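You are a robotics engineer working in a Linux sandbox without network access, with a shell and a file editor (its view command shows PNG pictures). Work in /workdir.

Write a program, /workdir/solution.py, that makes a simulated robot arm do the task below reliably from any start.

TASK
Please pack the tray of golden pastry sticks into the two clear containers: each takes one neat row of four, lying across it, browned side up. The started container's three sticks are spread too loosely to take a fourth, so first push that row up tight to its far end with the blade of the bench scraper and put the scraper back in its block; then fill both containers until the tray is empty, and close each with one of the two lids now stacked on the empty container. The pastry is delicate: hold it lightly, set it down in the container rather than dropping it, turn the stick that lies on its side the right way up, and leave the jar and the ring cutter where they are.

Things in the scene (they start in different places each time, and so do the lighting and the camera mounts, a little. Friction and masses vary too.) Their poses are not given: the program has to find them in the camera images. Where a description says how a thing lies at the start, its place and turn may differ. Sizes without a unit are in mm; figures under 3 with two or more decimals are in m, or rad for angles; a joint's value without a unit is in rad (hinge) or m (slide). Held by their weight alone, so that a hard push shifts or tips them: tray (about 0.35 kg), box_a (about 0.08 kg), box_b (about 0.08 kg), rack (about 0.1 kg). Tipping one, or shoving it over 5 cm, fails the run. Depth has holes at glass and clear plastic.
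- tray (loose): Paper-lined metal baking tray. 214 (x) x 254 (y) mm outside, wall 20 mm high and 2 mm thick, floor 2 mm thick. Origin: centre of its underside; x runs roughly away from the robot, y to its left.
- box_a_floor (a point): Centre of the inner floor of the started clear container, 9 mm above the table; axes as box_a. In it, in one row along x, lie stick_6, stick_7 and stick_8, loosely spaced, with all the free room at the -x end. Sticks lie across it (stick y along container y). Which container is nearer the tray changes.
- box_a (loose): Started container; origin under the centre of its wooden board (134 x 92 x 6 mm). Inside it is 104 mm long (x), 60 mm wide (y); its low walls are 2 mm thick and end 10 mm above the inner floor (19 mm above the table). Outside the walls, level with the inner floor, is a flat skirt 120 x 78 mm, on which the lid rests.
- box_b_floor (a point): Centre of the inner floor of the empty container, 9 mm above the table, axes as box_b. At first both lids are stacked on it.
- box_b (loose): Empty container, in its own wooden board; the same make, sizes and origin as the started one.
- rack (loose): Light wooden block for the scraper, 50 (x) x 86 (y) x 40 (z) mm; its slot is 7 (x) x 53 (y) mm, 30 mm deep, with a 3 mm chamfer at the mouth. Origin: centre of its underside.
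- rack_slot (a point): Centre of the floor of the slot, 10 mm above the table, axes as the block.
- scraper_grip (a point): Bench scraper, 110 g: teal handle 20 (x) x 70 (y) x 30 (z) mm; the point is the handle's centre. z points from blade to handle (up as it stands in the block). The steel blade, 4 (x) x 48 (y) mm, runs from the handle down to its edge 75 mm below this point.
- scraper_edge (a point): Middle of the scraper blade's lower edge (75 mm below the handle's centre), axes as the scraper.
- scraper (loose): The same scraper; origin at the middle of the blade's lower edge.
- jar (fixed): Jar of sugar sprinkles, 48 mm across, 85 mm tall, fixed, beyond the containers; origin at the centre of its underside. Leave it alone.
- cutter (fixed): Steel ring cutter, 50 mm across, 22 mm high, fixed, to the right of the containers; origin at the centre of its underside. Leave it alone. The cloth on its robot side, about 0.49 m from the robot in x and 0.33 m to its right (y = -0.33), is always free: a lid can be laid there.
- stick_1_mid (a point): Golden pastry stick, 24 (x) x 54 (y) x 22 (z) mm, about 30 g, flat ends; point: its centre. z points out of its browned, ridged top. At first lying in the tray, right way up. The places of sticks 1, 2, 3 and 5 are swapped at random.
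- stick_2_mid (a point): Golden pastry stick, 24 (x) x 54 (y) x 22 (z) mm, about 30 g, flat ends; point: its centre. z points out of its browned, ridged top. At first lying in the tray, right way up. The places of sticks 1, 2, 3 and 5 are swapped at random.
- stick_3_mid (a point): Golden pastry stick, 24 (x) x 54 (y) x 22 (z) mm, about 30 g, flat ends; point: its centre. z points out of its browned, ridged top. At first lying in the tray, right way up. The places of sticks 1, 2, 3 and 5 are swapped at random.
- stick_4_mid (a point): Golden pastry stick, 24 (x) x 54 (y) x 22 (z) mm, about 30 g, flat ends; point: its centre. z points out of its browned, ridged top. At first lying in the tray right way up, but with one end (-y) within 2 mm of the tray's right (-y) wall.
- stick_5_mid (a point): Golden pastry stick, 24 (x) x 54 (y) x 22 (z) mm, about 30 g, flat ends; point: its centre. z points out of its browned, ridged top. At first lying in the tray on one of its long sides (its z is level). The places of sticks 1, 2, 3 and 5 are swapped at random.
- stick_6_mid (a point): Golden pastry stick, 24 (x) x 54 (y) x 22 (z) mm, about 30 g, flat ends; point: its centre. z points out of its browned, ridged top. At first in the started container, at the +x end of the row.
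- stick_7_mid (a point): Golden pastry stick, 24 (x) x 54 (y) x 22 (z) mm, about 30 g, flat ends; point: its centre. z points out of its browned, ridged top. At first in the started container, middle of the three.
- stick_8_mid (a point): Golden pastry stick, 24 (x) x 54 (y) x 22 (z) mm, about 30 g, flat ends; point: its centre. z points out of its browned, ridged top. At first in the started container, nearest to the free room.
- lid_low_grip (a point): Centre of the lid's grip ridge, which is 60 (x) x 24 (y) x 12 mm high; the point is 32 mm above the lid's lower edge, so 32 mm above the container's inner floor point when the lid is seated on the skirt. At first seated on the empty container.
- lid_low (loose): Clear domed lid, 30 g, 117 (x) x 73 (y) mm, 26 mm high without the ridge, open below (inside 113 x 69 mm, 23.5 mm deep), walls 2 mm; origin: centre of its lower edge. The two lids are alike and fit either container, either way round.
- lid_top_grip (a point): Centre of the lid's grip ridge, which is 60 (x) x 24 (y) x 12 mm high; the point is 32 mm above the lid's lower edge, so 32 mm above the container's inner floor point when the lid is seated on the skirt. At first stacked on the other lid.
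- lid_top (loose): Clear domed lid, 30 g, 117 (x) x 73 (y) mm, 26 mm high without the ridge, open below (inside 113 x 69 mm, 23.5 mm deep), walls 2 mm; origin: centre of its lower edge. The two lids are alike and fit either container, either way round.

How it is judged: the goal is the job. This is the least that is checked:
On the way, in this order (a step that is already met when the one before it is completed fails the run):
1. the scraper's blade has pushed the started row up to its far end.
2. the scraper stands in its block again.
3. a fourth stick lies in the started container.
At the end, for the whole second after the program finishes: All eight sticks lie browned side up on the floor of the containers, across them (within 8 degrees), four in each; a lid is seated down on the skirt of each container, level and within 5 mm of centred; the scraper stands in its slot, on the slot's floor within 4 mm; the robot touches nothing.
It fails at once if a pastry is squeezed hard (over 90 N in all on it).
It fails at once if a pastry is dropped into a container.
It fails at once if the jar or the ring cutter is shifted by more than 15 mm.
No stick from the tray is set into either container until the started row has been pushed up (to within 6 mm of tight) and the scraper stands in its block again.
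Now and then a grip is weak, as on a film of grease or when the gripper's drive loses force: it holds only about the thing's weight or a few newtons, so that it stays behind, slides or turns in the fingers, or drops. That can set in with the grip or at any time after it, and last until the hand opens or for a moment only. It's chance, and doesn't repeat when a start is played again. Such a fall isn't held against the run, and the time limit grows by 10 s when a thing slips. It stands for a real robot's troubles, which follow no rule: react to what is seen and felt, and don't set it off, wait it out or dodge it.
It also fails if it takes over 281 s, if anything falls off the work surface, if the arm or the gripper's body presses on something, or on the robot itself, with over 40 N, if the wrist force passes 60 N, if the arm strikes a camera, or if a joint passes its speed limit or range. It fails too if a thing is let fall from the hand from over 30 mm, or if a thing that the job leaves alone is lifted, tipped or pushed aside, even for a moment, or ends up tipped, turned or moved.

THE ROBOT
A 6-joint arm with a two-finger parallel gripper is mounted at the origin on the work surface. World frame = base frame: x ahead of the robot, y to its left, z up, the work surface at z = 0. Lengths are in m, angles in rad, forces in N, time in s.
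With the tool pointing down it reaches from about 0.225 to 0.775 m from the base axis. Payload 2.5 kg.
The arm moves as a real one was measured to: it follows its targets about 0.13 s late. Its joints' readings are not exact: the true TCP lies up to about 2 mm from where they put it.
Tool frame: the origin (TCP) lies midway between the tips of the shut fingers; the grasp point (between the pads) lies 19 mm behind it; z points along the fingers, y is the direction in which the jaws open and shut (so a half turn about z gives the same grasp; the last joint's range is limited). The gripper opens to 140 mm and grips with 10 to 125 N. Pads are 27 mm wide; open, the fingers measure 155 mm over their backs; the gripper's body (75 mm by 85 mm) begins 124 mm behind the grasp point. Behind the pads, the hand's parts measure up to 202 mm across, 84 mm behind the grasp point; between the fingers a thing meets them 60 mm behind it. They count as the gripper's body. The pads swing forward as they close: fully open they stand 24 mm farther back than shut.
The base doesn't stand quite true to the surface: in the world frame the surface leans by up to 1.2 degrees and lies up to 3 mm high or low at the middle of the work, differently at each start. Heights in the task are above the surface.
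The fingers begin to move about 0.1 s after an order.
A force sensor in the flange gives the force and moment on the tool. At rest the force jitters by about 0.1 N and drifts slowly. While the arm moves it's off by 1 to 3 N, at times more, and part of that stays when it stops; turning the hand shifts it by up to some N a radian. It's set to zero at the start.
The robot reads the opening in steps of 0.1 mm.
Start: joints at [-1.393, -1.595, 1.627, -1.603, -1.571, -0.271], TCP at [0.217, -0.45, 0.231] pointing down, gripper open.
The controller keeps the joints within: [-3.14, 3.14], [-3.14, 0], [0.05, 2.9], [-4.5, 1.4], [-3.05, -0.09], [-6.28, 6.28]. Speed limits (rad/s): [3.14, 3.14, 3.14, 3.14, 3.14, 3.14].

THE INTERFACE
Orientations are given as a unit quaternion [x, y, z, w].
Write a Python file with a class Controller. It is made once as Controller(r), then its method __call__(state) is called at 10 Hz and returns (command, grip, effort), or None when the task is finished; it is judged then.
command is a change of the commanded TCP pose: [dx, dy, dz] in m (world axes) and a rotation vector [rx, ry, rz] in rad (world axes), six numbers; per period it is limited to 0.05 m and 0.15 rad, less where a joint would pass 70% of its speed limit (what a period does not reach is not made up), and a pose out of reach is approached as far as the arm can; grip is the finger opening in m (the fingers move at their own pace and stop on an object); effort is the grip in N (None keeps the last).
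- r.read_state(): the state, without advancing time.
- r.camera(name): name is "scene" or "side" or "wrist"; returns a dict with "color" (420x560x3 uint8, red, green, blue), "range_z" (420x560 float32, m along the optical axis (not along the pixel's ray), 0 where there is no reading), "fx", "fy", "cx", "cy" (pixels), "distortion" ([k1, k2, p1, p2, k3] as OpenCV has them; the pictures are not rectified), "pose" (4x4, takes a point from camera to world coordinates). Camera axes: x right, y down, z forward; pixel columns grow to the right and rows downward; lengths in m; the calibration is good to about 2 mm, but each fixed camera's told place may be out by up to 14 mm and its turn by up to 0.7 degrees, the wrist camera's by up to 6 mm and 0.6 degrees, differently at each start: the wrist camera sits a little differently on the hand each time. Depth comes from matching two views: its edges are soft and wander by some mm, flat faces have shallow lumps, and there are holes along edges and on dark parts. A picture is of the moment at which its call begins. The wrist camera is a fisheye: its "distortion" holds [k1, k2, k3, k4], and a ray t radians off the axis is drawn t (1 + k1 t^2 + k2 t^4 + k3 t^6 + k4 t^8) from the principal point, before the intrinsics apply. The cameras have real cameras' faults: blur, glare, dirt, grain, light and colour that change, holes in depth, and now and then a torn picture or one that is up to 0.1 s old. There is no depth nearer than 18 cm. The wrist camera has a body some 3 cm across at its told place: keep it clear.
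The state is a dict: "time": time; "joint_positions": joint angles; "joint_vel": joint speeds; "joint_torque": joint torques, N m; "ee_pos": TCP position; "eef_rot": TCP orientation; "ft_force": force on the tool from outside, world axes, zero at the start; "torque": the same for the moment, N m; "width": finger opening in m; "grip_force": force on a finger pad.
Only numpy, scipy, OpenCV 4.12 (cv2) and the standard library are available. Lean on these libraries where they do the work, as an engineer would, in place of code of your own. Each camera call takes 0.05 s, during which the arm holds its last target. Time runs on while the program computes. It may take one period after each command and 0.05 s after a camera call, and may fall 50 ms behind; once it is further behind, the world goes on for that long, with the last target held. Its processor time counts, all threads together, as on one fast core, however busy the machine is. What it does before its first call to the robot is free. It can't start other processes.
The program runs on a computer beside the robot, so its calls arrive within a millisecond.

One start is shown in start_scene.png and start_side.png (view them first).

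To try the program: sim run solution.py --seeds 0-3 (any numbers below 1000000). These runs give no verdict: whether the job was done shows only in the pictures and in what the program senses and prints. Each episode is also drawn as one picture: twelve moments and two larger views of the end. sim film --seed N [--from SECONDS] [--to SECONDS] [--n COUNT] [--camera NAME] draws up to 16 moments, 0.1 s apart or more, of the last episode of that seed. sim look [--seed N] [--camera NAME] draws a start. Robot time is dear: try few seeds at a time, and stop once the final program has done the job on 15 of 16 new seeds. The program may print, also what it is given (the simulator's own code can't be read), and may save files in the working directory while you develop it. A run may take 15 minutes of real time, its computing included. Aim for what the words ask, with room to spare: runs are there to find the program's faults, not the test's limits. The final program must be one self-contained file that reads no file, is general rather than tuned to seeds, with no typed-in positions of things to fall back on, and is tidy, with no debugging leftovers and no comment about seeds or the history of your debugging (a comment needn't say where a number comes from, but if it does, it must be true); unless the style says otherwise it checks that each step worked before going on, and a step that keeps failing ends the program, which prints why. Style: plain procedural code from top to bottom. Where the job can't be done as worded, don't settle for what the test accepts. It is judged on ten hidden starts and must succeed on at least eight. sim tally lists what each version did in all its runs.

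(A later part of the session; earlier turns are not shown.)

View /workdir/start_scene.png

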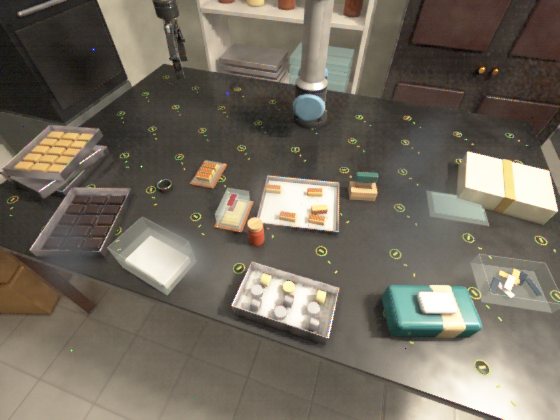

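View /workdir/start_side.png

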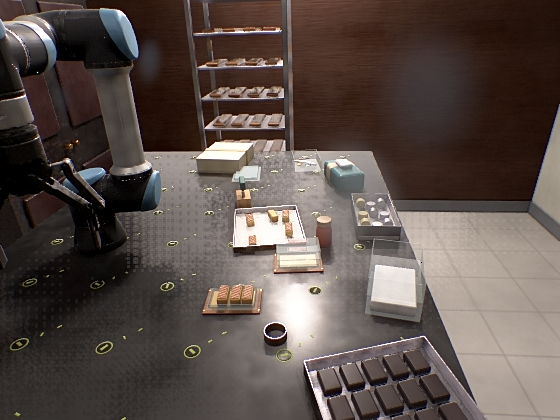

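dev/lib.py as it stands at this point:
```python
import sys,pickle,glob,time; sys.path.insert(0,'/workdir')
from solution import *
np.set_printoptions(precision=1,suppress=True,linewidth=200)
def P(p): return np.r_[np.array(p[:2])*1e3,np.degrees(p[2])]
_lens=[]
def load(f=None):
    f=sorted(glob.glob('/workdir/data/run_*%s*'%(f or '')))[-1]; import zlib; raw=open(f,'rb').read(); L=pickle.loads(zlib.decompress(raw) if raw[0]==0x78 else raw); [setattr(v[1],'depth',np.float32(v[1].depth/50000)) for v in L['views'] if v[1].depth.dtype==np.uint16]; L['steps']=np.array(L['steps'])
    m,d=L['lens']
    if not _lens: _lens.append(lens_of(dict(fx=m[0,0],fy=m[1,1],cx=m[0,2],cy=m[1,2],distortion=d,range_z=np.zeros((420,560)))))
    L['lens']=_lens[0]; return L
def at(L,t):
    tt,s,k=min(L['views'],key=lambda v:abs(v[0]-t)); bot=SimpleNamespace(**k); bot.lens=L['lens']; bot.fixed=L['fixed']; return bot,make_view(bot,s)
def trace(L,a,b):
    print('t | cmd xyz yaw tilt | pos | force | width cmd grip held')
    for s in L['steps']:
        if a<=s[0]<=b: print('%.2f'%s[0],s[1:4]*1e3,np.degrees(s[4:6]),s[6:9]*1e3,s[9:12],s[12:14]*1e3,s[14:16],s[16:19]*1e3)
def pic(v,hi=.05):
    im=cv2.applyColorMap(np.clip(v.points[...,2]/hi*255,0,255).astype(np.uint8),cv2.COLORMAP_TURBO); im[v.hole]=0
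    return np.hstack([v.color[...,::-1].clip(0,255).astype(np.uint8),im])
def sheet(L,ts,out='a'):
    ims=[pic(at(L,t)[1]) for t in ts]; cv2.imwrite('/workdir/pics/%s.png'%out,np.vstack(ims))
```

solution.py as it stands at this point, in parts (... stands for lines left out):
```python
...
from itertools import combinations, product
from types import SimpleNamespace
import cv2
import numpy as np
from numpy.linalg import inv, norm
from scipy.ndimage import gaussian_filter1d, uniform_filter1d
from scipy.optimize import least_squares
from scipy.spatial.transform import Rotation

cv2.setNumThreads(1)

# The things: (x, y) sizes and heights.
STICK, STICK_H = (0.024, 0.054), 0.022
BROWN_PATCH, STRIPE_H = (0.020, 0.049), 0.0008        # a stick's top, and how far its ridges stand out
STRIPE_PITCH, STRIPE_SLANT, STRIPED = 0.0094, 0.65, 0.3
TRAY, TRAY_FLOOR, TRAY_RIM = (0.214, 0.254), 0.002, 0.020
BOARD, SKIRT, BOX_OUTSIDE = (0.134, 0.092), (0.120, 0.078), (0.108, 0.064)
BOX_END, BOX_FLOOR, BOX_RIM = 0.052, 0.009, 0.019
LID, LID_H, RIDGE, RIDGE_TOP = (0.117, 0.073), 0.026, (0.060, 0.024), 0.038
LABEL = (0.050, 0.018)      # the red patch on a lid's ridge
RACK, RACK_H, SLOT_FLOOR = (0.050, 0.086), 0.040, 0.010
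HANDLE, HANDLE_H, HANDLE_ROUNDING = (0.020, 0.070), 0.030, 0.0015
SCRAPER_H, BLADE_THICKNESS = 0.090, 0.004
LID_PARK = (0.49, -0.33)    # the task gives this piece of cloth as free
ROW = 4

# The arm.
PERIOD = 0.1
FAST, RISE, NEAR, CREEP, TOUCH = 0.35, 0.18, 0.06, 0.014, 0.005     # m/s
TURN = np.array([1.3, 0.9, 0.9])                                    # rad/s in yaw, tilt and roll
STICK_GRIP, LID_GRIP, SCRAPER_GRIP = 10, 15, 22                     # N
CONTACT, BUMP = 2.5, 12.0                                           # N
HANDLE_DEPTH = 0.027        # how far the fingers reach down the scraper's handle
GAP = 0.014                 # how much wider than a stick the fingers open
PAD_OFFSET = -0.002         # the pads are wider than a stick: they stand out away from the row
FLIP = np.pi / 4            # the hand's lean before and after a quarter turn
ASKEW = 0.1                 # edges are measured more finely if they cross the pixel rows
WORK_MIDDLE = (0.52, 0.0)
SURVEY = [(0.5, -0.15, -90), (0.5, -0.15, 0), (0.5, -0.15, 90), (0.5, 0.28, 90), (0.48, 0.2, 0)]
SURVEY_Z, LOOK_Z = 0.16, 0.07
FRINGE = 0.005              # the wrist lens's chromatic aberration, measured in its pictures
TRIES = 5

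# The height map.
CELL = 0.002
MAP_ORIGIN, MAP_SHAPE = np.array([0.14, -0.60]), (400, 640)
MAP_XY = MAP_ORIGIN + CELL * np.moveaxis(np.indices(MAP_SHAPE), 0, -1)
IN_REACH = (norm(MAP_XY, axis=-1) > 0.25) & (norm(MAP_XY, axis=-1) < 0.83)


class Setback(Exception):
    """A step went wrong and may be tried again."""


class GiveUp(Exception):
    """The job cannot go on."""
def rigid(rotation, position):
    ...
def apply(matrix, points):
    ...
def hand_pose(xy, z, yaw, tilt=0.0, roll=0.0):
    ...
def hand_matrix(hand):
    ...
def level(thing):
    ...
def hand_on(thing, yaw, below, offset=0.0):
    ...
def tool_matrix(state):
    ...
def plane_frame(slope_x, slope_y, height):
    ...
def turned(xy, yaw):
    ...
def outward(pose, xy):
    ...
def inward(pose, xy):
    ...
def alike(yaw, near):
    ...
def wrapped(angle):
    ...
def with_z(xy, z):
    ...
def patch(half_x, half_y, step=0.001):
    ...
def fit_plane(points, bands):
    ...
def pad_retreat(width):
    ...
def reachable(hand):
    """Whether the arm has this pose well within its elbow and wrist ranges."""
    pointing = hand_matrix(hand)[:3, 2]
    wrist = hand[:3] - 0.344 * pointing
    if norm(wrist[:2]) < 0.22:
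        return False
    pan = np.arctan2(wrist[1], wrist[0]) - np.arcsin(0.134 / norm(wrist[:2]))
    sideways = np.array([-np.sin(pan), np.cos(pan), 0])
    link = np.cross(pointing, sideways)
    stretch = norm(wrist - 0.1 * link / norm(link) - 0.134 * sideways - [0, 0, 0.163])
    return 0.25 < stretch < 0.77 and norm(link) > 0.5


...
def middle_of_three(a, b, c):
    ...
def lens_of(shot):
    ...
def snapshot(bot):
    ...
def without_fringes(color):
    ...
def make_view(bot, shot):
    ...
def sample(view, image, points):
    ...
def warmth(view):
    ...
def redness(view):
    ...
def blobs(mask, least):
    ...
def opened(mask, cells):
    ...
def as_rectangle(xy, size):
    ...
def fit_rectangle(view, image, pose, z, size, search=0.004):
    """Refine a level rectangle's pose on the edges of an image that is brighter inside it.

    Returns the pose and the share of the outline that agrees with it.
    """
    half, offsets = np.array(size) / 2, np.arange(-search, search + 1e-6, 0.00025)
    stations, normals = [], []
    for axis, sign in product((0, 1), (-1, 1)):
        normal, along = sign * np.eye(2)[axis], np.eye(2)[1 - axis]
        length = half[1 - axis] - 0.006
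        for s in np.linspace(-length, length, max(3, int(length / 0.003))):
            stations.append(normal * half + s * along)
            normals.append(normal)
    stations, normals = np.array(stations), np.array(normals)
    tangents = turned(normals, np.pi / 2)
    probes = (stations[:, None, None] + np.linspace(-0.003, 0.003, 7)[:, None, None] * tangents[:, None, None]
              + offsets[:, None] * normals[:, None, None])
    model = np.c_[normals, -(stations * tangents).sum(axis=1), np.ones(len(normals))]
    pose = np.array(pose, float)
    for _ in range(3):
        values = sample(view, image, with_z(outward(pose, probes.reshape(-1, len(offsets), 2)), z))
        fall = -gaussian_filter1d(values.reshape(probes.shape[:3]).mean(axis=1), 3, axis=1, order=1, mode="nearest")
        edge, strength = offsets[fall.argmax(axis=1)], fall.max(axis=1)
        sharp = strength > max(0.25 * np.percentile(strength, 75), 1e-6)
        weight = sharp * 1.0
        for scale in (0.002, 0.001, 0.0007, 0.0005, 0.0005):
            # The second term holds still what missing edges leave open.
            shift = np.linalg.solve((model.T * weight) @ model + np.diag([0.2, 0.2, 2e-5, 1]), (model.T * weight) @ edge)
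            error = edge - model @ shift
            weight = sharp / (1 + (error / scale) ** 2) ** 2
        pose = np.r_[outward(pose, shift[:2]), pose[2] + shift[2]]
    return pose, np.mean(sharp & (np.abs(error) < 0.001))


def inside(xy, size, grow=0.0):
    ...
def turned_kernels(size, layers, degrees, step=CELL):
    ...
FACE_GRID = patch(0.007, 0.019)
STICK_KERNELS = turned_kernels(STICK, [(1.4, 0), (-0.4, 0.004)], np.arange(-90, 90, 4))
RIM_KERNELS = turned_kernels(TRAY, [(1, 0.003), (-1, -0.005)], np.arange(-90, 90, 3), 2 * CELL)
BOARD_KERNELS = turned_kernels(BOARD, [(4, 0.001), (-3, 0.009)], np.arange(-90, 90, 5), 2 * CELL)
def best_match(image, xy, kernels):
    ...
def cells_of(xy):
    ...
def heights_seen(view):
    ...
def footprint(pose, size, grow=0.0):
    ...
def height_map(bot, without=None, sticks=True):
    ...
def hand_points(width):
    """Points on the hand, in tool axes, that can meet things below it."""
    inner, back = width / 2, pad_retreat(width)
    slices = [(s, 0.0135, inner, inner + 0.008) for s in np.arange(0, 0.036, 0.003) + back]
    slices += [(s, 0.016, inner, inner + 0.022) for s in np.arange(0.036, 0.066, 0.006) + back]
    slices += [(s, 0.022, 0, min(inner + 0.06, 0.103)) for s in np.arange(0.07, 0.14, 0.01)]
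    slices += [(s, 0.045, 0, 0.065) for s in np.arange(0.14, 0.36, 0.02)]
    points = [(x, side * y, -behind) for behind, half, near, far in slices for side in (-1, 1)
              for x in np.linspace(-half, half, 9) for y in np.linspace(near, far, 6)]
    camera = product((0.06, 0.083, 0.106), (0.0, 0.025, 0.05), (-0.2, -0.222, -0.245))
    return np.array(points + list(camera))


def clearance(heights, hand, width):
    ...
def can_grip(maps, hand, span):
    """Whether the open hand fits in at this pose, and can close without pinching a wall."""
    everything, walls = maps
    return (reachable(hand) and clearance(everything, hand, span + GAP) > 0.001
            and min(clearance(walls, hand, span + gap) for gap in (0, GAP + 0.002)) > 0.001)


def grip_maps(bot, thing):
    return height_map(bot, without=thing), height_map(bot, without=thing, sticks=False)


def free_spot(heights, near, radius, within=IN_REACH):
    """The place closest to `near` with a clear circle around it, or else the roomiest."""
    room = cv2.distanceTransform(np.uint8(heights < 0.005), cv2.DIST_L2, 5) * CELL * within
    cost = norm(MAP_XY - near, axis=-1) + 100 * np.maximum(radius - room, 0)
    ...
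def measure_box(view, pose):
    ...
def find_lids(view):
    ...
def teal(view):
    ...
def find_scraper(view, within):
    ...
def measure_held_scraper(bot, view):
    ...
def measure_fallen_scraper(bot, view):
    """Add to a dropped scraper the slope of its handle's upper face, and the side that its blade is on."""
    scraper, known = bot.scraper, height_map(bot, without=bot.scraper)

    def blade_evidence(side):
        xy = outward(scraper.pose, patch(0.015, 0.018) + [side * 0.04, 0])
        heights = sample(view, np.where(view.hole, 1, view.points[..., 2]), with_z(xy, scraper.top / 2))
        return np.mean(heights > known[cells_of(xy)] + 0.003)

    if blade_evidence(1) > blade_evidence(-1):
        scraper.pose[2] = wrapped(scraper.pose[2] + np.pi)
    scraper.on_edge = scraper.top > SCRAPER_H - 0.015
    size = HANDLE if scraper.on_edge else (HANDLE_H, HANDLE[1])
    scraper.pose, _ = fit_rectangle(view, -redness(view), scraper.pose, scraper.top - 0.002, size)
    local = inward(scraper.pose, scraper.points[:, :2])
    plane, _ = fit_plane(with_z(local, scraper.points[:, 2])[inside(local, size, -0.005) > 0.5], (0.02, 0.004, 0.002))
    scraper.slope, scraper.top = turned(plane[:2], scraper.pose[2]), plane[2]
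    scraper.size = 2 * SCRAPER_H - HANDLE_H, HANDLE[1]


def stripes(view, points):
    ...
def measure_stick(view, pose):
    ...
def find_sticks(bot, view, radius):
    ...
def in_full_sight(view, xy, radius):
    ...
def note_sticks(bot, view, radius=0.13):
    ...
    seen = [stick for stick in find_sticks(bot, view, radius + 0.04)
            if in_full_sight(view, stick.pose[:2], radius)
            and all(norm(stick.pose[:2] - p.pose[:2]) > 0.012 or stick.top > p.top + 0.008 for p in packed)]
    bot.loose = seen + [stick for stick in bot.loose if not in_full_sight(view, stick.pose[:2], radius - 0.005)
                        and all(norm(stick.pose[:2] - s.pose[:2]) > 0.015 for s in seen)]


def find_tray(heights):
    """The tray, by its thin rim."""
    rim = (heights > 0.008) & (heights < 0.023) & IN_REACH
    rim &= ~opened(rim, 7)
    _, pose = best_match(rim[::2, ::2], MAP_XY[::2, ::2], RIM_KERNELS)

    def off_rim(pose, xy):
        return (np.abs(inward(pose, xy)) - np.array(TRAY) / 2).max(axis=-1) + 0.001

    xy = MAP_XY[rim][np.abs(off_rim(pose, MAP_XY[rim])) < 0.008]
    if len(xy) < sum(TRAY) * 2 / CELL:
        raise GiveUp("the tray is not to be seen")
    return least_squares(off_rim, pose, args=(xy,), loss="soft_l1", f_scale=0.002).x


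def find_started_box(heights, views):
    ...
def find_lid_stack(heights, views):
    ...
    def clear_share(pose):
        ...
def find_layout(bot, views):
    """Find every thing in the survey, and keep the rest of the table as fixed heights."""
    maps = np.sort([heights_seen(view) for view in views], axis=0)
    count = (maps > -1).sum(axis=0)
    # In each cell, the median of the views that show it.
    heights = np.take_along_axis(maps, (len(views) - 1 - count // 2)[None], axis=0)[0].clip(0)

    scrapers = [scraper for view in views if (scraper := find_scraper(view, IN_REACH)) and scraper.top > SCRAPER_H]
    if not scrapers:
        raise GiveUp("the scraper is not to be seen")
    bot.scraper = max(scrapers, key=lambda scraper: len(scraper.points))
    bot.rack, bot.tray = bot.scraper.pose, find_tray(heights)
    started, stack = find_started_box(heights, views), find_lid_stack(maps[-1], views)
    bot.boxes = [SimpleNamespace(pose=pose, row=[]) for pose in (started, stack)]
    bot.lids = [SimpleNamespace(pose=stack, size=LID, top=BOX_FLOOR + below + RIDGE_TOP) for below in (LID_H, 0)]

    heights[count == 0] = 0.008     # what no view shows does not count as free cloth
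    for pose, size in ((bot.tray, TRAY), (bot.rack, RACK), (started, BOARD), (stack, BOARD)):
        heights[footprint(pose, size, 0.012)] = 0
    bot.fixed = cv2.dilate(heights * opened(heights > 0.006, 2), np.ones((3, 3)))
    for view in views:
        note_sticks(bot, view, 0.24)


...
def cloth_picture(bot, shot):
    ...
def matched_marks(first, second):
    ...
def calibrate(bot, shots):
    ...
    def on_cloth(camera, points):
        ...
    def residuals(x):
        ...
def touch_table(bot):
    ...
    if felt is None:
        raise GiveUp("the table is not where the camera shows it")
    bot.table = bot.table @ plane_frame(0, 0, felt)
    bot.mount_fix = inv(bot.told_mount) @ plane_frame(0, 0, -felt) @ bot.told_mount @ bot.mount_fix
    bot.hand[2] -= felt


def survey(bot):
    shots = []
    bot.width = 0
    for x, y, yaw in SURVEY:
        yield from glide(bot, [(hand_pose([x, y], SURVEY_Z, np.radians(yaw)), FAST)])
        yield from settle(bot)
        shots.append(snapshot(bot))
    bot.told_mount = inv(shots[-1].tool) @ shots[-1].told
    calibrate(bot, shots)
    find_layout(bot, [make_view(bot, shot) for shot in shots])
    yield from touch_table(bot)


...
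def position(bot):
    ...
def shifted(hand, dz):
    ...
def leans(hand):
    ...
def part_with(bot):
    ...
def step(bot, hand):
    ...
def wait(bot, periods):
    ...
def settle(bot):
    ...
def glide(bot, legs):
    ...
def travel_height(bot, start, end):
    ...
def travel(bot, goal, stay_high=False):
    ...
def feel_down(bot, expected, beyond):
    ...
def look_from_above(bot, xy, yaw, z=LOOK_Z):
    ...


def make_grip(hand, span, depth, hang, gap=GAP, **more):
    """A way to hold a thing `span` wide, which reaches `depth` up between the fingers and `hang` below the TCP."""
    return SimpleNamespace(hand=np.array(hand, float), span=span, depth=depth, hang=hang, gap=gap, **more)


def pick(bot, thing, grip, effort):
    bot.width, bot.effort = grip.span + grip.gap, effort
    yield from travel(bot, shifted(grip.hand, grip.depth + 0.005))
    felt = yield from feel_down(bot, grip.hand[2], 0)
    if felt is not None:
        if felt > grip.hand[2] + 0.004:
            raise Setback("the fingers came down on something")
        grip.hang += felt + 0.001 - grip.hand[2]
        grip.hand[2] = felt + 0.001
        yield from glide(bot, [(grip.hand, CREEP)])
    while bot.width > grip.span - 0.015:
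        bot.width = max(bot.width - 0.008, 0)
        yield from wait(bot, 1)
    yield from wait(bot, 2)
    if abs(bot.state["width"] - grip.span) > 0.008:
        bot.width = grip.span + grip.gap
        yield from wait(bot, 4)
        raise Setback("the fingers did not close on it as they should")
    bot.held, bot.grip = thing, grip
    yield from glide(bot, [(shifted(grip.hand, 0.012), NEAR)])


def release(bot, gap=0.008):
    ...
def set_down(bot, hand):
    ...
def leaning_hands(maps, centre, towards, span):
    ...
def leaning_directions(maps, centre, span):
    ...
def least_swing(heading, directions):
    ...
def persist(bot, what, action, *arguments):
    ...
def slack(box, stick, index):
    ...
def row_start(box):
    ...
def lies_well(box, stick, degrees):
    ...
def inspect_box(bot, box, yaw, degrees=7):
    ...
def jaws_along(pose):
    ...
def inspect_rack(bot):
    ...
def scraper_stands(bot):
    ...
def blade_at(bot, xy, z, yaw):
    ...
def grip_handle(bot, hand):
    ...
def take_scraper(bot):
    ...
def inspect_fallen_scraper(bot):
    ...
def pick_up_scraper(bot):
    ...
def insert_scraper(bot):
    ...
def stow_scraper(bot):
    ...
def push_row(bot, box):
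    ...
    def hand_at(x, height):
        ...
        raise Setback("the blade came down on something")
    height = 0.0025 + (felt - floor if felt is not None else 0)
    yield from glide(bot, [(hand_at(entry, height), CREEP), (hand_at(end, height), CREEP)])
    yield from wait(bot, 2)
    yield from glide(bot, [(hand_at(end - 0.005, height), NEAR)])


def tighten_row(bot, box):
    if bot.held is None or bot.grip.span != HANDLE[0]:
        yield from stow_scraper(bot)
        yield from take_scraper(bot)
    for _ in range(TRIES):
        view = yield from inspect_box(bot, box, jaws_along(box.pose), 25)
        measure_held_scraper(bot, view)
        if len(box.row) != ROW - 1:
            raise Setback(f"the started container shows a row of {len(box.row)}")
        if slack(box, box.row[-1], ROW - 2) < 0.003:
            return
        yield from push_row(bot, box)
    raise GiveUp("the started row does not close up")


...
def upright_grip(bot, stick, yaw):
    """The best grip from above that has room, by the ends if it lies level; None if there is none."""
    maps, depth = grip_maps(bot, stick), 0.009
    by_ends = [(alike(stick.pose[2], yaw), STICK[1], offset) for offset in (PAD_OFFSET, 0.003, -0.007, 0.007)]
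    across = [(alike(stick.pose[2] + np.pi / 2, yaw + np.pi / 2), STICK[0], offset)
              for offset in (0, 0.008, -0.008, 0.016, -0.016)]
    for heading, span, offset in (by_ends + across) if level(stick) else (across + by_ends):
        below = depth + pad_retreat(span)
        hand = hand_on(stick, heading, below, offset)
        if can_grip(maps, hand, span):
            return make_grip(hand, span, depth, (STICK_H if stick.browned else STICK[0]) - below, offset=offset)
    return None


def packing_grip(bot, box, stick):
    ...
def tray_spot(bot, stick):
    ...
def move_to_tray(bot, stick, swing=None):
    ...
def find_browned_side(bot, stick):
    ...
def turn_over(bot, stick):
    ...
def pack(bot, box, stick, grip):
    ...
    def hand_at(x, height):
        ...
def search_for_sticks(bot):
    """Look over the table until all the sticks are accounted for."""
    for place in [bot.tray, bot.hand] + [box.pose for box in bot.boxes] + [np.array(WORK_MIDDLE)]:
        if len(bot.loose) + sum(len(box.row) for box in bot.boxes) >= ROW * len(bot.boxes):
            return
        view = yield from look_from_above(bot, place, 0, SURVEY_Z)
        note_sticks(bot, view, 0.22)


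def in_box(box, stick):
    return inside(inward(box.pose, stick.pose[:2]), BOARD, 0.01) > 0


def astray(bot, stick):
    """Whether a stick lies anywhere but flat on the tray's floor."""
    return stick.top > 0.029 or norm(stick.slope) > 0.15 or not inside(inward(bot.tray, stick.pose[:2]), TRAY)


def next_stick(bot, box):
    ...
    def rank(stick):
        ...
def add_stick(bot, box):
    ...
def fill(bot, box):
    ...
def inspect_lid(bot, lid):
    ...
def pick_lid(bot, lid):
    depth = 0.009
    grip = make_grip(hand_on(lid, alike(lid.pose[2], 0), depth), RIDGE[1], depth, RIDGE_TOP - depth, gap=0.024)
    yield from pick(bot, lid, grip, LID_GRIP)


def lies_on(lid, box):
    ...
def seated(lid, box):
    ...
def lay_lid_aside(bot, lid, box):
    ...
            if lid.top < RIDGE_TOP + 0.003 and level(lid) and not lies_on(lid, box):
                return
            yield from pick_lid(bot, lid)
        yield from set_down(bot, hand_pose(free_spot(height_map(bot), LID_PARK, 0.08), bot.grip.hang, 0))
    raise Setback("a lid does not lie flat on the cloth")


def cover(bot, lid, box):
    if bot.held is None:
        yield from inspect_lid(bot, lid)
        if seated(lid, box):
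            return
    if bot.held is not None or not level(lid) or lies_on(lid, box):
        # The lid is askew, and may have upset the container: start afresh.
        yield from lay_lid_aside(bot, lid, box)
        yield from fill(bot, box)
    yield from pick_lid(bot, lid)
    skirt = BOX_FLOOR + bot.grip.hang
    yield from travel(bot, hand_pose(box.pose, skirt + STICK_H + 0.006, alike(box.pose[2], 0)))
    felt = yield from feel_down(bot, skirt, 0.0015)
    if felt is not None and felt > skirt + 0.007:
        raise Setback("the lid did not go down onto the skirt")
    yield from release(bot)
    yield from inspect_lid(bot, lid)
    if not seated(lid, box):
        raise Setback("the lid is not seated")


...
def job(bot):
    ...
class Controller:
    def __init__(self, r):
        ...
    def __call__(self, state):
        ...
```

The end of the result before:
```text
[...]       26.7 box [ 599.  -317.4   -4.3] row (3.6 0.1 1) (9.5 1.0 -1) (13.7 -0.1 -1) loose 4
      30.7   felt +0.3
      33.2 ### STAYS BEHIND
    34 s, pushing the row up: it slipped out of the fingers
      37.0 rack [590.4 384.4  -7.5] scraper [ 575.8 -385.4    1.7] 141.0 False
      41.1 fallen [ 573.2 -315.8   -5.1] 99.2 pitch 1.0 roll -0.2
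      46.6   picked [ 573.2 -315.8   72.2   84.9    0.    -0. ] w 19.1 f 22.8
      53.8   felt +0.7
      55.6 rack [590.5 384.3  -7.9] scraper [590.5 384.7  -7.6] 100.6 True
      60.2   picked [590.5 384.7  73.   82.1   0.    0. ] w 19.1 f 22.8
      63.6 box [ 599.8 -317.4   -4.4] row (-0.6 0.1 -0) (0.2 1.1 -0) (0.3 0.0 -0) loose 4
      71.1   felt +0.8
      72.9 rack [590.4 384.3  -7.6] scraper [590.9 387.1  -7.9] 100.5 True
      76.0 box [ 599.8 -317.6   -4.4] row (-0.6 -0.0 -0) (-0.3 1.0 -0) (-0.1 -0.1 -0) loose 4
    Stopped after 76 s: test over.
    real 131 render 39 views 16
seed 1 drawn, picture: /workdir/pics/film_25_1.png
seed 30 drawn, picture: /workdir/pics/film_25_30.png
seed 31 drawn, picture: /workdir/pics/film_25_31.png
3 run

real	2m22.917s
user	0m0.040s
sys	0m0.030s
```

```bash
cd /workdir/dev; python3 - <<'E'
from lib import *
import os
for f in sorted(glob.glob('../data/run_*'))[4:]:
    L=load(os.path.basename(f)[4:-4]); S=L['steps']
    if S.shape[1]<31: continue
    F=S[:,9:12]-np.array([np.median(S[max(0,i-15):i+1,9:12],axis=0) for i in range(len(S))])
    n=norm(F,axis=1); st=(S[:,15]>0)&((S[:,12]>.045)&(S[:,12]<.058)|(abs(S[:,12]-.0234)<.0004)&(S[:,14]<14.5))
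    i=np.argsort(-n)[:3]
    print(f[-12:-4],'top F',[(round(S[j,0],1),round(n[j],1)) for j in i],'| stick: F %.1f grip %.1f'%(n[st].max() if st.any() else 0,S[st,14].max() if st.any() else 0),'| q',S[:,25:31].min(0),S[:,25:31].max(0))
trace(load('26316642'),131,134.2)
E
```

```text
31808653 top F [(np.float64(15.6), np.float64(11.4)), (np.float64(15.7), np.float64(10.9)), (np.float64(110.6), np.float64(10.4))] | stick: F 10.4 grip 11.2 | q [-1.4 -1.9  0.8 -2.8 -2.3 -2.2] [ 1.1 -0.8  2.2 -1.2 -1.1  1.5]
31815107 top F [(np.float64(16.3), np.float64(14.2)), (np.float64(16.4), np.float64(11.4)), (np.float64(45.9), np.float64(5.1))] | stick: F 0.0 grip 0.0 | q [-1.4 -1.7  1.3 -3.3 -2.  -2.9] [ 0.5 -1.1  2.4 -1.6 -1.   2.5]
26313341 top F [(np.float64(16.1), np.float64(16.6)), (np.float64(16.2), np.float64(15.2)), (np.float64(78.1), np.float64(7.2))] | stick: F 6.5 grip 11.0 | q [-1.4 -1.8  1.1 -3.5 -2.  -2.6] [ 0.5 -0.8  2.5 -1.  -1.4  1. ]
26315220 top F [(np.float64(52.1), np.float64(46.6)), (np.float64(52.0), np.float64(41.6)), (np.float64(52.4), np.float64(37.4))] | stick: F 46.6 grip 18.8 | q [-1.4 -1.7  1.1 -2.2 -1.6 -2.5] [ 0.4 -0.9  2.  -1.6 -1.6  1. ]
26316642 top F [(np.float64(133.4), np.float64(21.1)), (np.float64(133.5), np.float64(19.6)), (np.float64(14.9), np.float64(17.0))] | stick: F 21.1 grip 16.2 | q [-1.4 -1.9  1.  -3.2 -2.2 -2.4] [ 0.7 -0.8  2.4 -1.  -1.5  1. ]
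26318269 top F [(np.float64(15.6), np.float64(18.7)), (np.float64(15.7), np.float64(15.7)), (np.float64(103.9), np.float64(8.3))] | stick: F 8.3 grip 16.1 | q [-1.4 -1.8  1.1 -3.3 -2.1 -2.6] [ 0.5 -0.8  2.3 -1.1 -1.2  1. ]
17317049 top F [(np.float64(15.3), np.float64(15.8)), (np.float64(15.4), np.float64(14.0)), (np.float64(30.0), np.float64(6.4))] | stick: F 0.0 grip 0.0 | q [-1.4 -1.7  1.3 -2.2 -1.6 -2.5] [ 0.4 -1.1  2.  -1.6 -1.6  1. ]
17318863 top F [(np.float64(15.6), np.float64(15.6)), (np.float64(15.7), np.float64(13.8)), (np.float64(30.4), np.float64(5.7))] | stick: F 0.0 grip 0.0 | q [-1.4 -1.7  1.3 -2.2 -1.6 -2.4] [ 0.4 -1.1  2.  -1.6 -1.5  1. ]
17320482 top F [(np.float64(16.1), np.float64(13.1)), (np.float64(16.2), np.float64(10.5)), (np.float64(30.6), np.float64(6.2))] | stick: F 0.0 grip 0.0 | q [-1.4 -2.   1.2 -2.2 -1.6 -2.2] [ 0.5 -1.   2.2 -1.6 -1.6  1. ]
t | cmd xyz yaw tilt | pos | force | width cmd grip held
131.03 [445.6 355.4  15.3] [22.3  0. ] [445.7 355.4  15.5] [-0.3  1.5  1.5] [53.5 36. ] [10.3  0. ] [-31.1 -10.4   1.5]
131.12 [445.6 355.4  17.3] [22.3  0. ] [445.7 355.4  15.5] [-0.6  1.3  1.5] [53.5 36. ] [10.3  1. ] [-31.3  -0.3  -2. ]
131.22 [445.6 355.4  21.3] [22.3  0. ] [445.5 355.3  15.6] [-0.6  1.6 -0.7] [53.5 36. ] [10.2  1. ] [-28.9  14.2   1.9]
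131.32 [445.6 355.4  25.3] [22.3  0. ] [445.5 355.3  17.4] [-0.6  2.  -0.1] [53.5 36. ] [10.2  1. ] [-29.9   8.7   4.9]
131.43 [445.6 355.4  27.3] [22.3  0. ] [445.5 355.3  20.8] [-0.4  1.3 -0.9] [53.5 36. ] [10.2  1. ] [-16.2   9.1  11.7]
131.53 [445.6 355.4  33.1] [22.3  0. ] [445.6 355.3  24.4] [-0.7  2.  -0.8] [53.8 36. ] [4.3 1. ] [-16.2   3.   -4.6]
131.62 [444.3 350.   41.5] [21.7  0. ] [445.5 355.3  27.4] [-0.6  1.6 -1.2] [53.8 36. ] [2.9 1. ] [-22.6  22.5   1.7]
131.72 [440.7 334.8  49.9] [20.  0.] [445.2 354.4  32.7] [-0.3  2.3 -0.8] [53. 36.] [14.7  1. ] [ 58.  -17.2  -3.5]
131.82 [435.5 313.   50.7] [17.6  0. ] [444.  348.8  40.3] [-0.6  2.   0.1] [53. 36.] [14.7  1. ] [147.3 -49.4   3.4]
131.93 [431.6 296.6  43. ] [15.7  0. ] [441.1 335.4  47.5] [0.2 3.3 0.3] [53. 36.] [14.7  1. ] [116.  -36.1   6. ]
132.03 [430.  290.   35.3] [15.  0.] [436.9 316.8  48.9] [0.3 1.8 0.4] [53. 36.] [14.7  1. ] [-72.9  16.5  -2. ]
132.12 [430.  290.   29.5] [15.  0.] [433.  301.1  43.7] [ 0.6  2.4 -0.4] [53. 36.] [14.7  1. ] [-179.1   40.6   -1.7]
132.22 [430.  290.   29.5] [15.  0.] [430.8 292.8  36.8] [-0.3  0.8 -1.2] [53. 36.] [14.7  1. ] [-162.4   44.5   -4.7]
132.32 [430.  290.   29.5] [15.  0.] [430.  290.5  31.4] [-0.1  1.3 -0.5] [53. 36.] [14.7  1. ] [-52.5   6.6  -0.1]
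132.43 [430.  290.   29.5] [15.  0.] [429.9 290.   29.9] [-0.7  1.4 -0.5] [53. 36.] [14.7  1. ] [-33.9   1.2  -9.4]
132.53 [430.  290.   28.1] [15.  0.] [430.  290.   29.6] [-0.6  1.4 -0.6] [53. 36.] [14.7  1. ] [-24.9   3.6  -0.4]
132.62 [430.  290.   26.7] [15.  0.] [430.  290.   29.3] [-0.3  1.1 -0.4] [53. 36.] [14.7  1. ] [-34.5   8.6   0.1]
132.72 [430.  290.   25.3] [15.  0.] [430.  290.   28.2] [ 0.1  1.1 -0.6] [53. 36.] [14.7  1. ] [-22.5   9.4   0.3]
132.82 [430.  290.   23.9] [15.  0.] [430.  290.   26.9] [-0.7  1.5  0. ] [53. 36.] [14.7  1. ] [-32.8   2.4   7.6]
132.93 [430.  290.   22.5] [15.  0.] [430.  290.   25.5] [-0.6  2.  -0.5] [53. 36.] [14.7  1. ] [-25.7  14.7  -5.2]
133.03 [430.  290.   21.1] [15.  0.] [430.  290.   24.1] [-0.8  1.9 -0.2] [53. 36.] [14.7  1. ] [-32.3   3.3 -18.7]
133.12 [430.  290.   19.7] [15.  0.] [430.  290.   22.7] [ 0.   1.2 -0.7] [53. 36.] [14.7  1. ] [-11.6  -3.5  -1.3]
133.22 [430.  290.   18.3] [15.  0.] [430.  290.   21.3] [-0.3  1.4  0.3] [53. 36.] [14.7  1. ] [-26.2   2.6   8.6]
133.32 [430.  290.   16.9] [15.  0.] [430.  290.   19.9] [0.3 1.7 0.3] [53. 36.] [14.7  1. ] [-33.9   3.7   6.8]
133.43 [430.  290.   19.4] [15.  0.] [430.6 290.2  19.2] [-3.9 -0.1 20.4] [53. 36.] [16.2  1. ] [-392.2 1177.3   21.4]
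133.53 [430.  290.   19.4] [15.  0.] [431.1 290.4  19.3] [-3.  0. 19.] [53. 36.] [16.1  1. ] [-305.6  913.2    4.6]
133.62 [430.  290.   19.4] [15.  0.] [430.5 290.2  19.5] [0.3 1.9 3. ] [53. 36.] [15.  1.] [  98.8 -130.5   -4.8]
133.72 [430.  290.   19.4] [15.  0.] [430.2 290.1  19.6] [0.3 1.6 1.5] [53. 61.] [14.9  0. ] [ 52.9 -83.6  -4.4]
133.82 [430.  290.   19.4] [15.  0.] [430.2 290.   19.6] [0.4 1.2 1.3] [53. 61.] [14.9  0. ] [ 54.8 -92.8  -6.3]
133.93 [430.  290.   19.4] [15.  0.] [430.  290.   19.5] [-0.2  1.5  0.1] [61.1 61. ] [0. 0.] [-36.5  -0.2   2.2]
134.03 [430.  290.   20.8] [15.  0.] [430.  290.   19.4] [-0.3  1.5 -0.2] [61.1 61. ] [0. 0.] [-30.    0.4   1.1]
134.12 [430.  290.   23.4] [15.  0.] [429.9 290.   19.6] [-0.7  1.7 -0.3] [61.1 61. ] [0. 0.] [-25.9  11.2  -4.2]
```

```bash
cd /workdir; python3 - <<'E'
h=open('solution.py').read()
def rep(a,b):
    global h
    assert h.count(a)>=1,a
    h=h.replace(a,b)
a=h.index("# The things: (x, y)"); b=h.index("# The height map.")
h=h[:a]+'''# The things: (x, y) sizes and heights.
STICK, STICK_H = (0.024, 0.054), 0.022
TRAY, TRAY_FLOOR, TRAY_RIM = (0.214, 0.254), 0.002, 0.020
BOARD, SKIRT, BOX_OUTSIDE = (0.134, 0.092), (0.120, 0.078), (0.108, 0.064)
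BOX_END, BOX_FLOOR, BOX_RIM = 0.052, 0.009, 0.019
LID, LID_H, RIDGE, RIDGE_TOP = (0.117, 0.073), 0.026, (0.060, 0.024), 0.038
RACK, RACK_H, SLOT_FLOOR = (0.050, 0.086), 0.040, 0.010
HANDLE, HANDLE_H, SCRAPER_H, BLADE_THICKNESS = (0.020, 0.070), 0.030, 0.090, 0.004
ROW = 4                         # sticks to a container
LID_PARK = (0.49, -0.33)        # the task gives this piece of cloth as free

# How they look.
BROWN_PATCH = (0.020, 0.049)    # on a stick's top, crossed by slanting stripes
STRIPE_PITCH, STRIPE_SLANT, STRIPE_H = 0.0094, 0.65, 0.0008
STRIPED = 0.3                   # the least stripe score of a browned face
LABEL = (0.050, 0.018)          # the red patch on a lid's ridge
HANDLE_ROUNDING = 0.0015        # of the edges of the scraper's handle
FRINGE = 0.005                  # the wrist lens's chromatic aberration

# Moving and gripping.
PERIOD = 0.1
FAST, RISE, NEAR, CREEP, TOUCH = 0.35, 0.18, 0.06, 0.013, 0.005     # m/s
TURN = np.array([1.3, 0.9, 0.9])                                    # rad/s in yaw, tilt and roll
STICK_GRIP, LID_GRIP, SCRAPER_GRIP = 10, 15, 22                     # N
CONTACT, BUMP = 2.5, 12.0                                           # N
GRIP_DEPTH = 0.009              # how far the fingers reach down a stick or a lid's ridge
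HANDLE_DEPTH = 0.027            # and down the scraper's handle
GAP = 0.014                     # how much wider than a stick the fingers open
PAD_OFFSET = -0.002             # the pads are wider than a stick: they stand out away from the row
FLIP = np.pi / 4                # the hand's lean before and after a quarter turn
TRIES = 5

# Looking.
WORK_MIDDLE = np.array([0.52, 0.0])
SURVEY = [(0.5, -0.15, -90), (0.5, -0.15, 0), (0.5, -0.15, 90), (0.5, 0.28, 90), (0.48, 0.2, 0)]    # x, y, degrees
SURVEY_Z, LOOK_Z = 0.16, 0.07
ASKEW = 0.1                     # edges are measured more finely if they cross the pixel rows

'''+h[b:]
rep("[np.array(WORK_MIDDLE)]","[WORK_MIDDLE]")
rep("    maps, depth = grip_maps(bot, stick), 0.009\n","    maps = grip_maps(bot, stick)\n")
rep("below = depth + pad_retreat(span)","below = GRIP_DEPTH + pad_retreat(span)")
rep("make_grip(hand, span, depth, (STICK_H","make_grip(hand, span, GRIP_DEPTH, (STICK_H")
rep('''    depth = 0.009
    grip = make_grip(hand_on(lid, alike(lid.pose[2], 0), depth), RIDGE[1], depth, RIDGE_TOP - depth, gap=0.024)
    yield from pick(bot, lid, grip, LID_GRIP)''','''    hand = hand_on(lid, alike(lid.pose[2], 0), GRIP_DEPTH)
    yield from pick(bot, lid, make_grip(hand, RIDGE[1], GRIP_DEPTH, RIDGE_TOP - GRIP_DEPTH, gap=0.024), LID_GRIP)''')
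rep('''        note_sticks(bot, view, 0.24)
''','''        note_sticks(bot, view, 0.24)
    bot.loose = [stick for stick in bot.loose if in_tray(bot, stick) or in_box(bot.boxes[0], stick)]
''')
rep('''def in_box(box, stick):
    return inside(inward(box.pose, stick.pose[:2]), BOARD, 0.01) > 0


''','')
rep('''def find_tray(''','''def in_tray(bot, stick):
    return inside(inward(bot.tray, stick.pose[:2]), TRAY) > 0


def in_box(box, stick):
    return inside(inward(box.pose, stick.pose[:2]), BOARD, 0.01) > 0


def find_tray(''')
rep("not inside(inward(bot.tray, stick.pose[:2]), TRAY)\n\n\ndef next","not in_tray(bot, stick)\n\n\ndef next")
rep("HANDLE_H, HANDLE[1]\n\n\ndef stripes","HANDLE_H, HANDLE[1]      # room for the blade, on either side\n\n\ndef stripes")
rep('''    """Whether the arm has this pose well within its elbow and wrist ranges."""
''','''    """Whether the arm has this pose well within its elbow and wrist ranges."""
    # Work back along the wrist's links to the span that upper arm and forearm must cover.
''')
rep('''    slices = [(s, 0.0135''','''    # Slices through pads, fingers, knuckles and body: (behind the TCP, half width, from y, to y).
    slices = [(s, 0.0135''')
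rep('''            # The second term holds still what missing edges leave open.
            shift = np.linalg.solve((model.T * weight) @ model + np.diag([0.2, 0.2, 2e-5, 1]), (model.T * weight) @ edge)
''','''            shift = np.linalg.solve((model.T * weight) @ model + damping, (model.T * weight) @ edge)
''')
rep('''    model = np.c_[normals, -(stations * tangents).sum(axis=1), np.ones(len(normals))]
''','''    # The unknowns are x, y, yaw and growth; damping holds still what missing edges leave open.
    model = np.c_[normals, -(stations * tangents).sum(axis=1), np.ones(len(normals))]
    damping = np.diag([0.2, 0.2, 2e-5, 1])
''')
rep('''    """A way to hold a thing `span` wide, which reaches `depth` up between the fingers and `hang` below the TCP."""''','''    """A way to hold a thing `span` wide, which reaches `depth` up between the fingers and `hang` below the TCP.

    A stick's grip also has the pads' `offset` from its middle.  The scraper's has the hand's `lean`
    that stands it upright (None if it is only carried flat) and how far its edge is then `ahead`.
    """''')
rep('''def tighten_row(bot, box):
''','''def tighten_row(bot, box):
    """Push the started row with the scraper until it is seen to be tight."""
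''')
rep('''def cover(bot, lid, box):
''','''def cover(bot, lid, box):
    """Put a lid on a full container, and see that it is seated."""
''')
rep('''def pick(bot, thing, grip, effort):
''','''def pick(bot, thing, grip, effort):
    """Feel down around a thing, close on it gently, check the opening and lift it a little."""
''')
rep('''def survey(bot):
''','''def survey(bot):
    """Look over the table with the hand turned several ways, calibrate, and find the things."""
''')
rep('''def grip_maps(bot, thing):
''','''def grip_maps(bot, thing):
    """The heights around a thing: of everything, and of everything but the sticks."""
''')
open('solution.py','w').write(h)
E
awk 'length>120{print FILENAME": "FNR": "length}' solution.py; python3 -m pyflakes solution.py 2>&1 | head; sed -n '/^def survey/,$p' solution.py | sed -n '150,470p'
```

```text
solution.py: 1065: 123
        if felt > grip.hand[2] + 0.004:
            raise Setback("the fingers came down on something")
        grip.hang += felt + 0.001 - grip.hand[2]
        grip.hand[2] = felt + 0.001
        yield from glide(bot, [(grip.hand, CREEP)])
    while bot.width > grip.span - 0.015:
        bot.width = max(bot.width - 0.008, 0)
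        yield from wait(bot, 1)
    yield from wait(bot, 2)
    if abs(bot.state["width"] - grip.span) > 0.008:
        bot.width = grip.span + grip.gap
        yield from wait(bot, 4)
        raise Setback("the fingers did not close on it as they should")
    bot.held, bot.grip = thing, grip
    yield from glide(bot, [(shifted(grip.hand, 0.012), NEAR)])


def release(bot, gap=0.008):
    part_with(bot)
    bot.width = bot.state["width"] + gap
    yield from wait(bot, 3)
    yield from glide(bot, [(shifted(bot.hand, 0.012), NEAR)])


def set_down(bot, hand):
    """Set what is held down on open ground, where `hand` should just bring it into contact."""
    yield from travel(bot, shifted(hand, 0.015))
    yield from feel_down(bot, hand[2], 0.015)
    yield from release(bot)


def leaning_hands(maps, centre, towards, span):
    """The hand poses with room that lean in the direction `towards`, the jaws square to that."""
    hands = [hand_pose(centre, centre[2], wrapped(heading), tilt)
             for heading, tilt in ((towards, FLIP), (towards + np.pi, -FLIP))]
    return [hand for hand in hands if reachable(shifted(hand, 0.1)) and can_grip(maps, hand, span)]


def leaning_directions(maps, centre, span):
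    return [towards for towards in np.radians(np.arange(0, 360, 15)) if leaning_hands(maps, centre, towards, span)]


def least_swing(heading, directions):
    """The turn that brings a heading well within the nearest stretch of the directions."""
    if not directions:
        raise GiveUp("there is no room to lean the hand")
    swings = wrapped(np.array(directions) - heading)
    return np.median(swings[np.abs(swings - swings[np.abs(swings).argmin()]) < 0.7])


def persist(bot, what, action, *arguments):
    """Run a step until it works, and give up if it keeps failing."""
    for _ in range(TRIES):
        try:
            return (yield from action(bot, *arguments))
        except Setback as setback:
            print(f"{bot.state['time']:.0f} s, {what}: {setback}")
            reason = setback
    raise GiveUp(f"{what} keeps failing: {reason}")


# ------------------------------------------------------------------ the containers

def slack(box, stick, index):
    """How far a stick lies short of its place in a tight row."""
    return BOX_END - (index + 0.5) * STICK[0] - inward(box.pose, stick.pose[:2])[0]


def row_start(box):
    """Where along a container its free room ends."""
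    if not box.row:
        return BOX_END
    last = box.row[-1].pose
    askew = max(abs(alike(last[2], box.pose[2]) - box.pose[2]) - 0.04, 0)
    return inward(box.pose, last[:2])[0] - STICK[0] / 2 - askew * STICK[1] / 2


def lies_well(box, stick, degrees):
    x, y = inward(box.pose, stick.pose[:2])
    return (stick.browned and abs(x) < BOX_END and abs(y) < 0.005 and level(stick)
            and abs(stick.top - BOX_FLOOR - STICK_H) < 0.003
            and abs(alike(stick.pose[2], box.pose[2]) - box.pose[2]) < np.radians(degrees))


def inspect_box(bot, box, yaw, degrees=7):
    """Measure an open container and its row, far end first: the sticks that lie across it within `degrees`."""
    view = yield from look_from_above(bot, box.pose, yaw + ASKEW)
    pose, agreement = measure_box(view, box.pose)
    if agreement < 0.5:
        raise Setback("the container is not where it was")
    box.pose, box.row = pose, []
    note_sticks(bot, view)
    box.row = sorted((s for s in bot.loose if lies_well(box, s, degrees)), key=lambda s: slack(box, s, 0))
    bot.loose = [s for s in bot.loose if not lies_well(box, s, degrees)]
    return view


# ------------------------------------------------------------------ the scraper

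def jaws_along(pose):
    """The hand's heading at which its jaws open along a thing's x axis."""
    return alike(pose[2] + np.pi / 2, np.pi / 2)


def inspect_rack(bot):
    view = yield from look_from_above(bot, bot.rack, jaws_along(bot.rack), 0.12)
    pose, _ = fit_rectangle(view, warmth(view), bot.rack, RACK_H, RACK, 0.015)
    pose, agreement = fit_rectangle(view, warmth(view), pose, RACK_H, RACK)
    if agreement < 0.4:
        raise Setback("the scraper's block is not where it was")
    bot.rack = pose
    return view


def scraper_stands(bot):
    """Look whether the scraper stands on the floor of its slot."""
    view = yield from inspect_rack(bot)
    scraper = find_scraper(view, footprint(bot.rack, RACK, 0.02))
    if scraper is None:
        return False
    bot.scraper = scraper
    return abs(scraper.top - SLOT_FLOOR - SCRAPER_H) < 0.004 and norm(scraper.pose[:2] - bot.rack[:2]) < 0.014


def blade_at(bot, xy, z, yaw):
    """The hand pose that holds the scraper upright with its edge at a place."""
    return hand_pose(xy - turned([bot.grip.ahead, 0], yaw), z + bot.grip.hang, yaw, bot.grip.lean)


def grip_handle(bot, hand):
    grip = make_grip(hand, HANDLE[0], HANDLE_DEPTH, SCRAPER_H - HANDLE_DEPTH, gap=0.032, ahead=0, lean=0)
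    yield from pick(bot, bot.scraper, grip, SCRAPER_GRIP)


def take_scraper(bot):
    """Grip the handle over the middle of the slot, which also stands the blade upright."""
    middle = outward(bot.rack, [0, inward(bot.rack, bot.scraper.pose[:2])[1]])
    yield from grip_handle(bot, hand_pose(middle, SLOT_FLOOR + SCRAPER_H - HANDLE_DEPTH, jaws_along(bot.rack)))


def inspect_fallen_scraper(bot):
    """Find the scraper where it lies; its x axis is set to point from the blade to the handle."""
    for z in (SURVEY_Z, LOOK_Z):
        view = yield from look_from_above(bot, bot.scraper.pose, 0, z)
        scraper = find_scraper(view, IN_REACH & (bot.fixed < 0.012))
        if scraper is None:
            raise Setback("the scraper is not to be seen")
        bot.scraper = scraper
    measure_fallen_scraper(bot, view)


def pick_up_scraper(bot):
    """Pick up the dropped scraper; if it lies flat, by the handle's ends with a leaning hand, to stand it up."""
    for _ in range(3):
        yield from inspect_fallen_scraper(bot)
        scraper, maps = bot.scraper, grip_maps(bot, bot.scraper)
        if scraper.on_edge:
            return (yield from grip_handle(bot, hand_on(scraper, jaws_along(scraper.pose), HANDLE_DEPTH)))
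        heading, (thickness, length) = scraper.pose[2], HANDLE
        square = hand_on(scraper, alike(heading, 0), thickness / 2)
        hands = leaning_hands(maps, square[:3], heading, length) if level(scraper) else []
        if hands:
            hand = min(hands, key=lambda hand: abs(hand[3]))
            grip = make_grip(hand, length, thickness, SCRAPER_H - HANDLE_H / 2, ahead=0, lean=-hand[4])
            return (yield from pick(bot, scraper, grip, SCRAPER_GRIP))
        # It lies askew or hemmed in, so first lay it flat on open cloth.
        spot = free_spot(maps[0], square[:2], 0.11)
        swing = least_swing(heading, leaning_directions(maps, np.r_[spot, thickness / 2], length))
        yield from pick(bot, scraper, make_grip(square, length, thickness / 2, thickness, lean=None), SCRAPER_GRIP)
        yield from set_down(bot, hand_pose(spot, thickness / 2 + 0.002, wrapped(square[3] + swing)))
    raise Setback("the fallen scraper cannot be gripped")


def insert_scraper(bot):
    """Lower the blade into the slot, feeling for it to either side if it lands on the block."""
    if bot.grip.span == HANDLE[1]:
        yaw = alike(bot.rack[2], 0 if bot.grip.lean < 0 else np.pi)
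    else:
        measure_held_scraper(bot, (yield from inspect_rack(bot)))
        yaw = jaws_along(bot.rack)
    for aside in (0, -0.004, 0.004, -0.008, 0.008):
        hand = blade_at(bot, outward(bot.rack, [aside, 0]), SLOT_FLOOR, yaw)
        yield from travel(bot, shifted(hand, RACK_H - SLOT_FLOOR + 0.006))
        felt = yield from feel_down(bot, hand[2], 0.003)
        if felt is None or felt < hand[2] + 0.018:
            return (yield from release(bot, 0.03))
    raise Setback("the blade does not find the slot")


def stow_scraper(bot):
    """See to it that the scraper stands in its block."""
    for _ in range(3):
        if bot.held is not None and bot.grip.lean is None:
            yield from set_down(bot, hand_pose(free_spot(height_map(bot), bot.hand[:2], 0.11), HANDLE[0] / 2, bot.hand[3]))
        if bot.held is None:
            if (yield from scraper_stands(bot)):
                return
            yield from pick_up_scraper(bot)
        yield from insert_scraper(bot)
    raise Setback("the scraper does not stand in its block")


def push_row(bot, box):
    """Lower the blade into the free room and push the row up to the far end."""
    yaw = jaws_along(box.pose)

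    def hand_at(x, height):
        return blade_at(bot, outward(box.pose, [x, 0]), BOX_FLOOR + height, yaw)

    entry, end = (row_start(box) - BOX_END) / 2, BOX_END - len(box.row) * STICK[0] - BLADE_THICKNESS / 2 + 0.001
    yield from travel(bot, hand_at(entry, STICK_H + 0.006))
    floor = hand_at(entry, 0)[2]
    felt = yield from feel_down(bot, floor, 0.002)
    if felt is not None and felt > floor + 0.005:
        raise Setback("the blade came down on something")
    height = 0.0025 + (felt - floor if felt is not None else 0)
    yield from glide(bot, [(hand_at(entry, height), CREEP), (hand_at(end, height), CREEP)])
    yield from wait(bot, 2)
    yield from glide(bot, [(hand_at(end - 0.005, height), NEAR)])


def tighten_row(bot, box):
    """Push the started row with the scraper until it is seen to be tight."""
    if bot.held is None or bot.grip.span != HANDLE[0]:
        yield from stow_scraper(bot)
        yield from take_scraper(bot)
    for _ in range(TRIES):
        view = yield from inspect_box(bot, box, jaws_along(box.pose), 25)
        measure_held_scraper(bot, view)
        if len(box.row) != ROW - 1:
            raise Setback(f"the started container shows a row of {len(box.row)}")
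        if slack(box, box.row[-1], ROW - 2) < 0.003:
            return
        yield from push_row(bot, box)
    raise GiveUp("the started row does not close up")


# ------------------------------------------------------------------ the sticks

def upright_grip(bot, stick, yaw):
    """The best grip from above that has room, by the ends if it lies level; None if there is none."""
    maps = grip_maps(bot, stick)
    by_ends = [(alike(stick.pose[2], yaw), STICK[1], offset) for offset in (PAD_OFFSET, 0.003, -0.007, 0.007)]
    across = [(alike(stick.pose[2] + np.pi / 2, yaw + np.pi / 2), STICK[0], offset)
              for offset in (0, 0.008, -0.008, 0.016, -0.016)]
    for heading, span, offset in (by_ends + across) if level(stick) else (across + by_ends):
        below = GRIP_DEPTH + pad_retreat(span)
        hand = hand_on(stick, heading, below, offset)
        if can_grip(maps, hand, span):
            return make_grip(hand, span, GRIP_DEPTH, (STICK_H if stick.browned else STICK[0]) - below, offset=offset)
    return None


def packing_grip(bot, box, stick):
    """The grip with which a stick can go into the container as it lies; None if there is none."""
    grip = upright_grip(bot, stick, box.pose[2]) if stick.browned and level(stick) else None
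    # Fingers on a stick's long sides have room only in an empty container.
    return grip if grip and (grip.offset == PAD_OFFSET or grip.offset == 0 and not box.row) else None


def tray_spot(bot, stick):
    return free_spot(height_map(bot, without=stick), bot.tray[:2], 0.07, footprint(bot.tray, TRAY))


def move_to_tray(bot, stick, swing=None):
    """Move a stick to a roomy part of the tray, turning it by `swing`, or else square to the tray."""
    grip = upright_grip(bot, stick, 0)
    if grip is None:
        raise Setback("there is no room for the fingers around a stick")
    if swing is None:
        swing = alike(bot.tray[2], stick.pose[2]) - stick.pose[2]
    yield from pick(bot, stick, grip, STICK_GRIP)
    yield from set_down(bot, hand_pose(tray_spot(bot, stick), TRAY_FLOOR + grip.hang, wrapped(grip.hand[3] + swing)))


def find_browned_side(bot, stick):
    """Look at one long side, between the open fingers, and give the heading of the browned one."""
    pose = np.r_[stick.pose[:2], alike(stick.pose[2], 0)]
    bot.width = 0.14
    view = yield from look_from_above(bot, outward(pose, [0.155, 0]), pose[2])
    side = np.stack([np.full(FACE_GRID.shape[:2], STICK_H / 2), FACE_GRID[..., 1]], axis=-1)
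    points = with_z(outward(pose, side), stick.top - STICK[0] / 2 - FACE_GRID[..., 0])
    return pose[2] if stripes(view, points) > STRIPED else pose[2] + np.pi


def turn_over(bot, stick):
    """Give a stick a quarter turn about its length: grip it leaning one way, lay it leaning the other."""
    browned_side = yield from find_browned_side(bot, stick)
    maps, length = grip_maps(bot, stick), STICK[1]
    centre = np.r_[stick.pose[:2], stick.top - STICK_H / 2]
    landing = np.r_[tray_spot(bot, stick), TRAY_FLOOR + STICK_H / 2 + 0.001]
    directions = leaning_directions(maps, landing, length)
    lays = [hand for towards in directions for hand in leaning_hands(maps, landing, towards, length)]
    plans = [(hand, lay) for hand in leaning_hands(maps, centre, browned_side, length)
             for lay in lays if hand[4] != lay[4]]
    if not plans:
        return (yield from move_to_tray(bot, stick, least_swing(browned_side, directions)))
    hand, lay = min(plans, key=lambda p: abs(p[0][3] - bot.hand[3]) + abs(p[1][3] - p[0][3]) + abs(p[1][3]))
    yield from pick(bot, stick, make_grip(hand, length, 0.02, 0.014), STICK_GRIP)
    yield from set_down(bot, lay)


def pack(bot, box, stick, grip):
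    """Lower a stick into the container clear of the row, slide it up to the row and set it down."""
    count = len(box.row) + 1
    entry = max(row_start(box) - STICK[0] / 2 - 0.005, (row_start(box) - BOX_END) / 2)
    place = max(entry, BOX_END - (count - 0.5) * STICK[0] - 0.0007 * count)
    yaw = box.pose[2] + (np.pi / 2 if grip.span == STICK[0] else 0)

    def hand_at(x, height):
        return hand_pose(outward(box.pose, [x, 0]) + turned([grip.offset, 0], yaw), BOX_FLOOR + grip.hang + height, yaw)

    yield from pick(bot, stick, grip, STICK_GRIP)
    yield from travel(bot, hand_at(entry, STICK_H + 0.005))
    floor = hand_at(entry, 0)[2]
    felt = yield from feel_down(bot, floor + 0.0025, 0)
    if felt is not None and felt > floor + 0.007:
        raise Setback("the stick came down on something")
    yield from glide(bot, [(hand_at(place, bot.hand[2] - floor + (0 if felt is None else 0.001)), CREEP)])
    # In a weak grip the stick slides up the pads unfelt; past the floor's height it is down either way.
    yield from feel_down(bot, floor, 0.0015)
```

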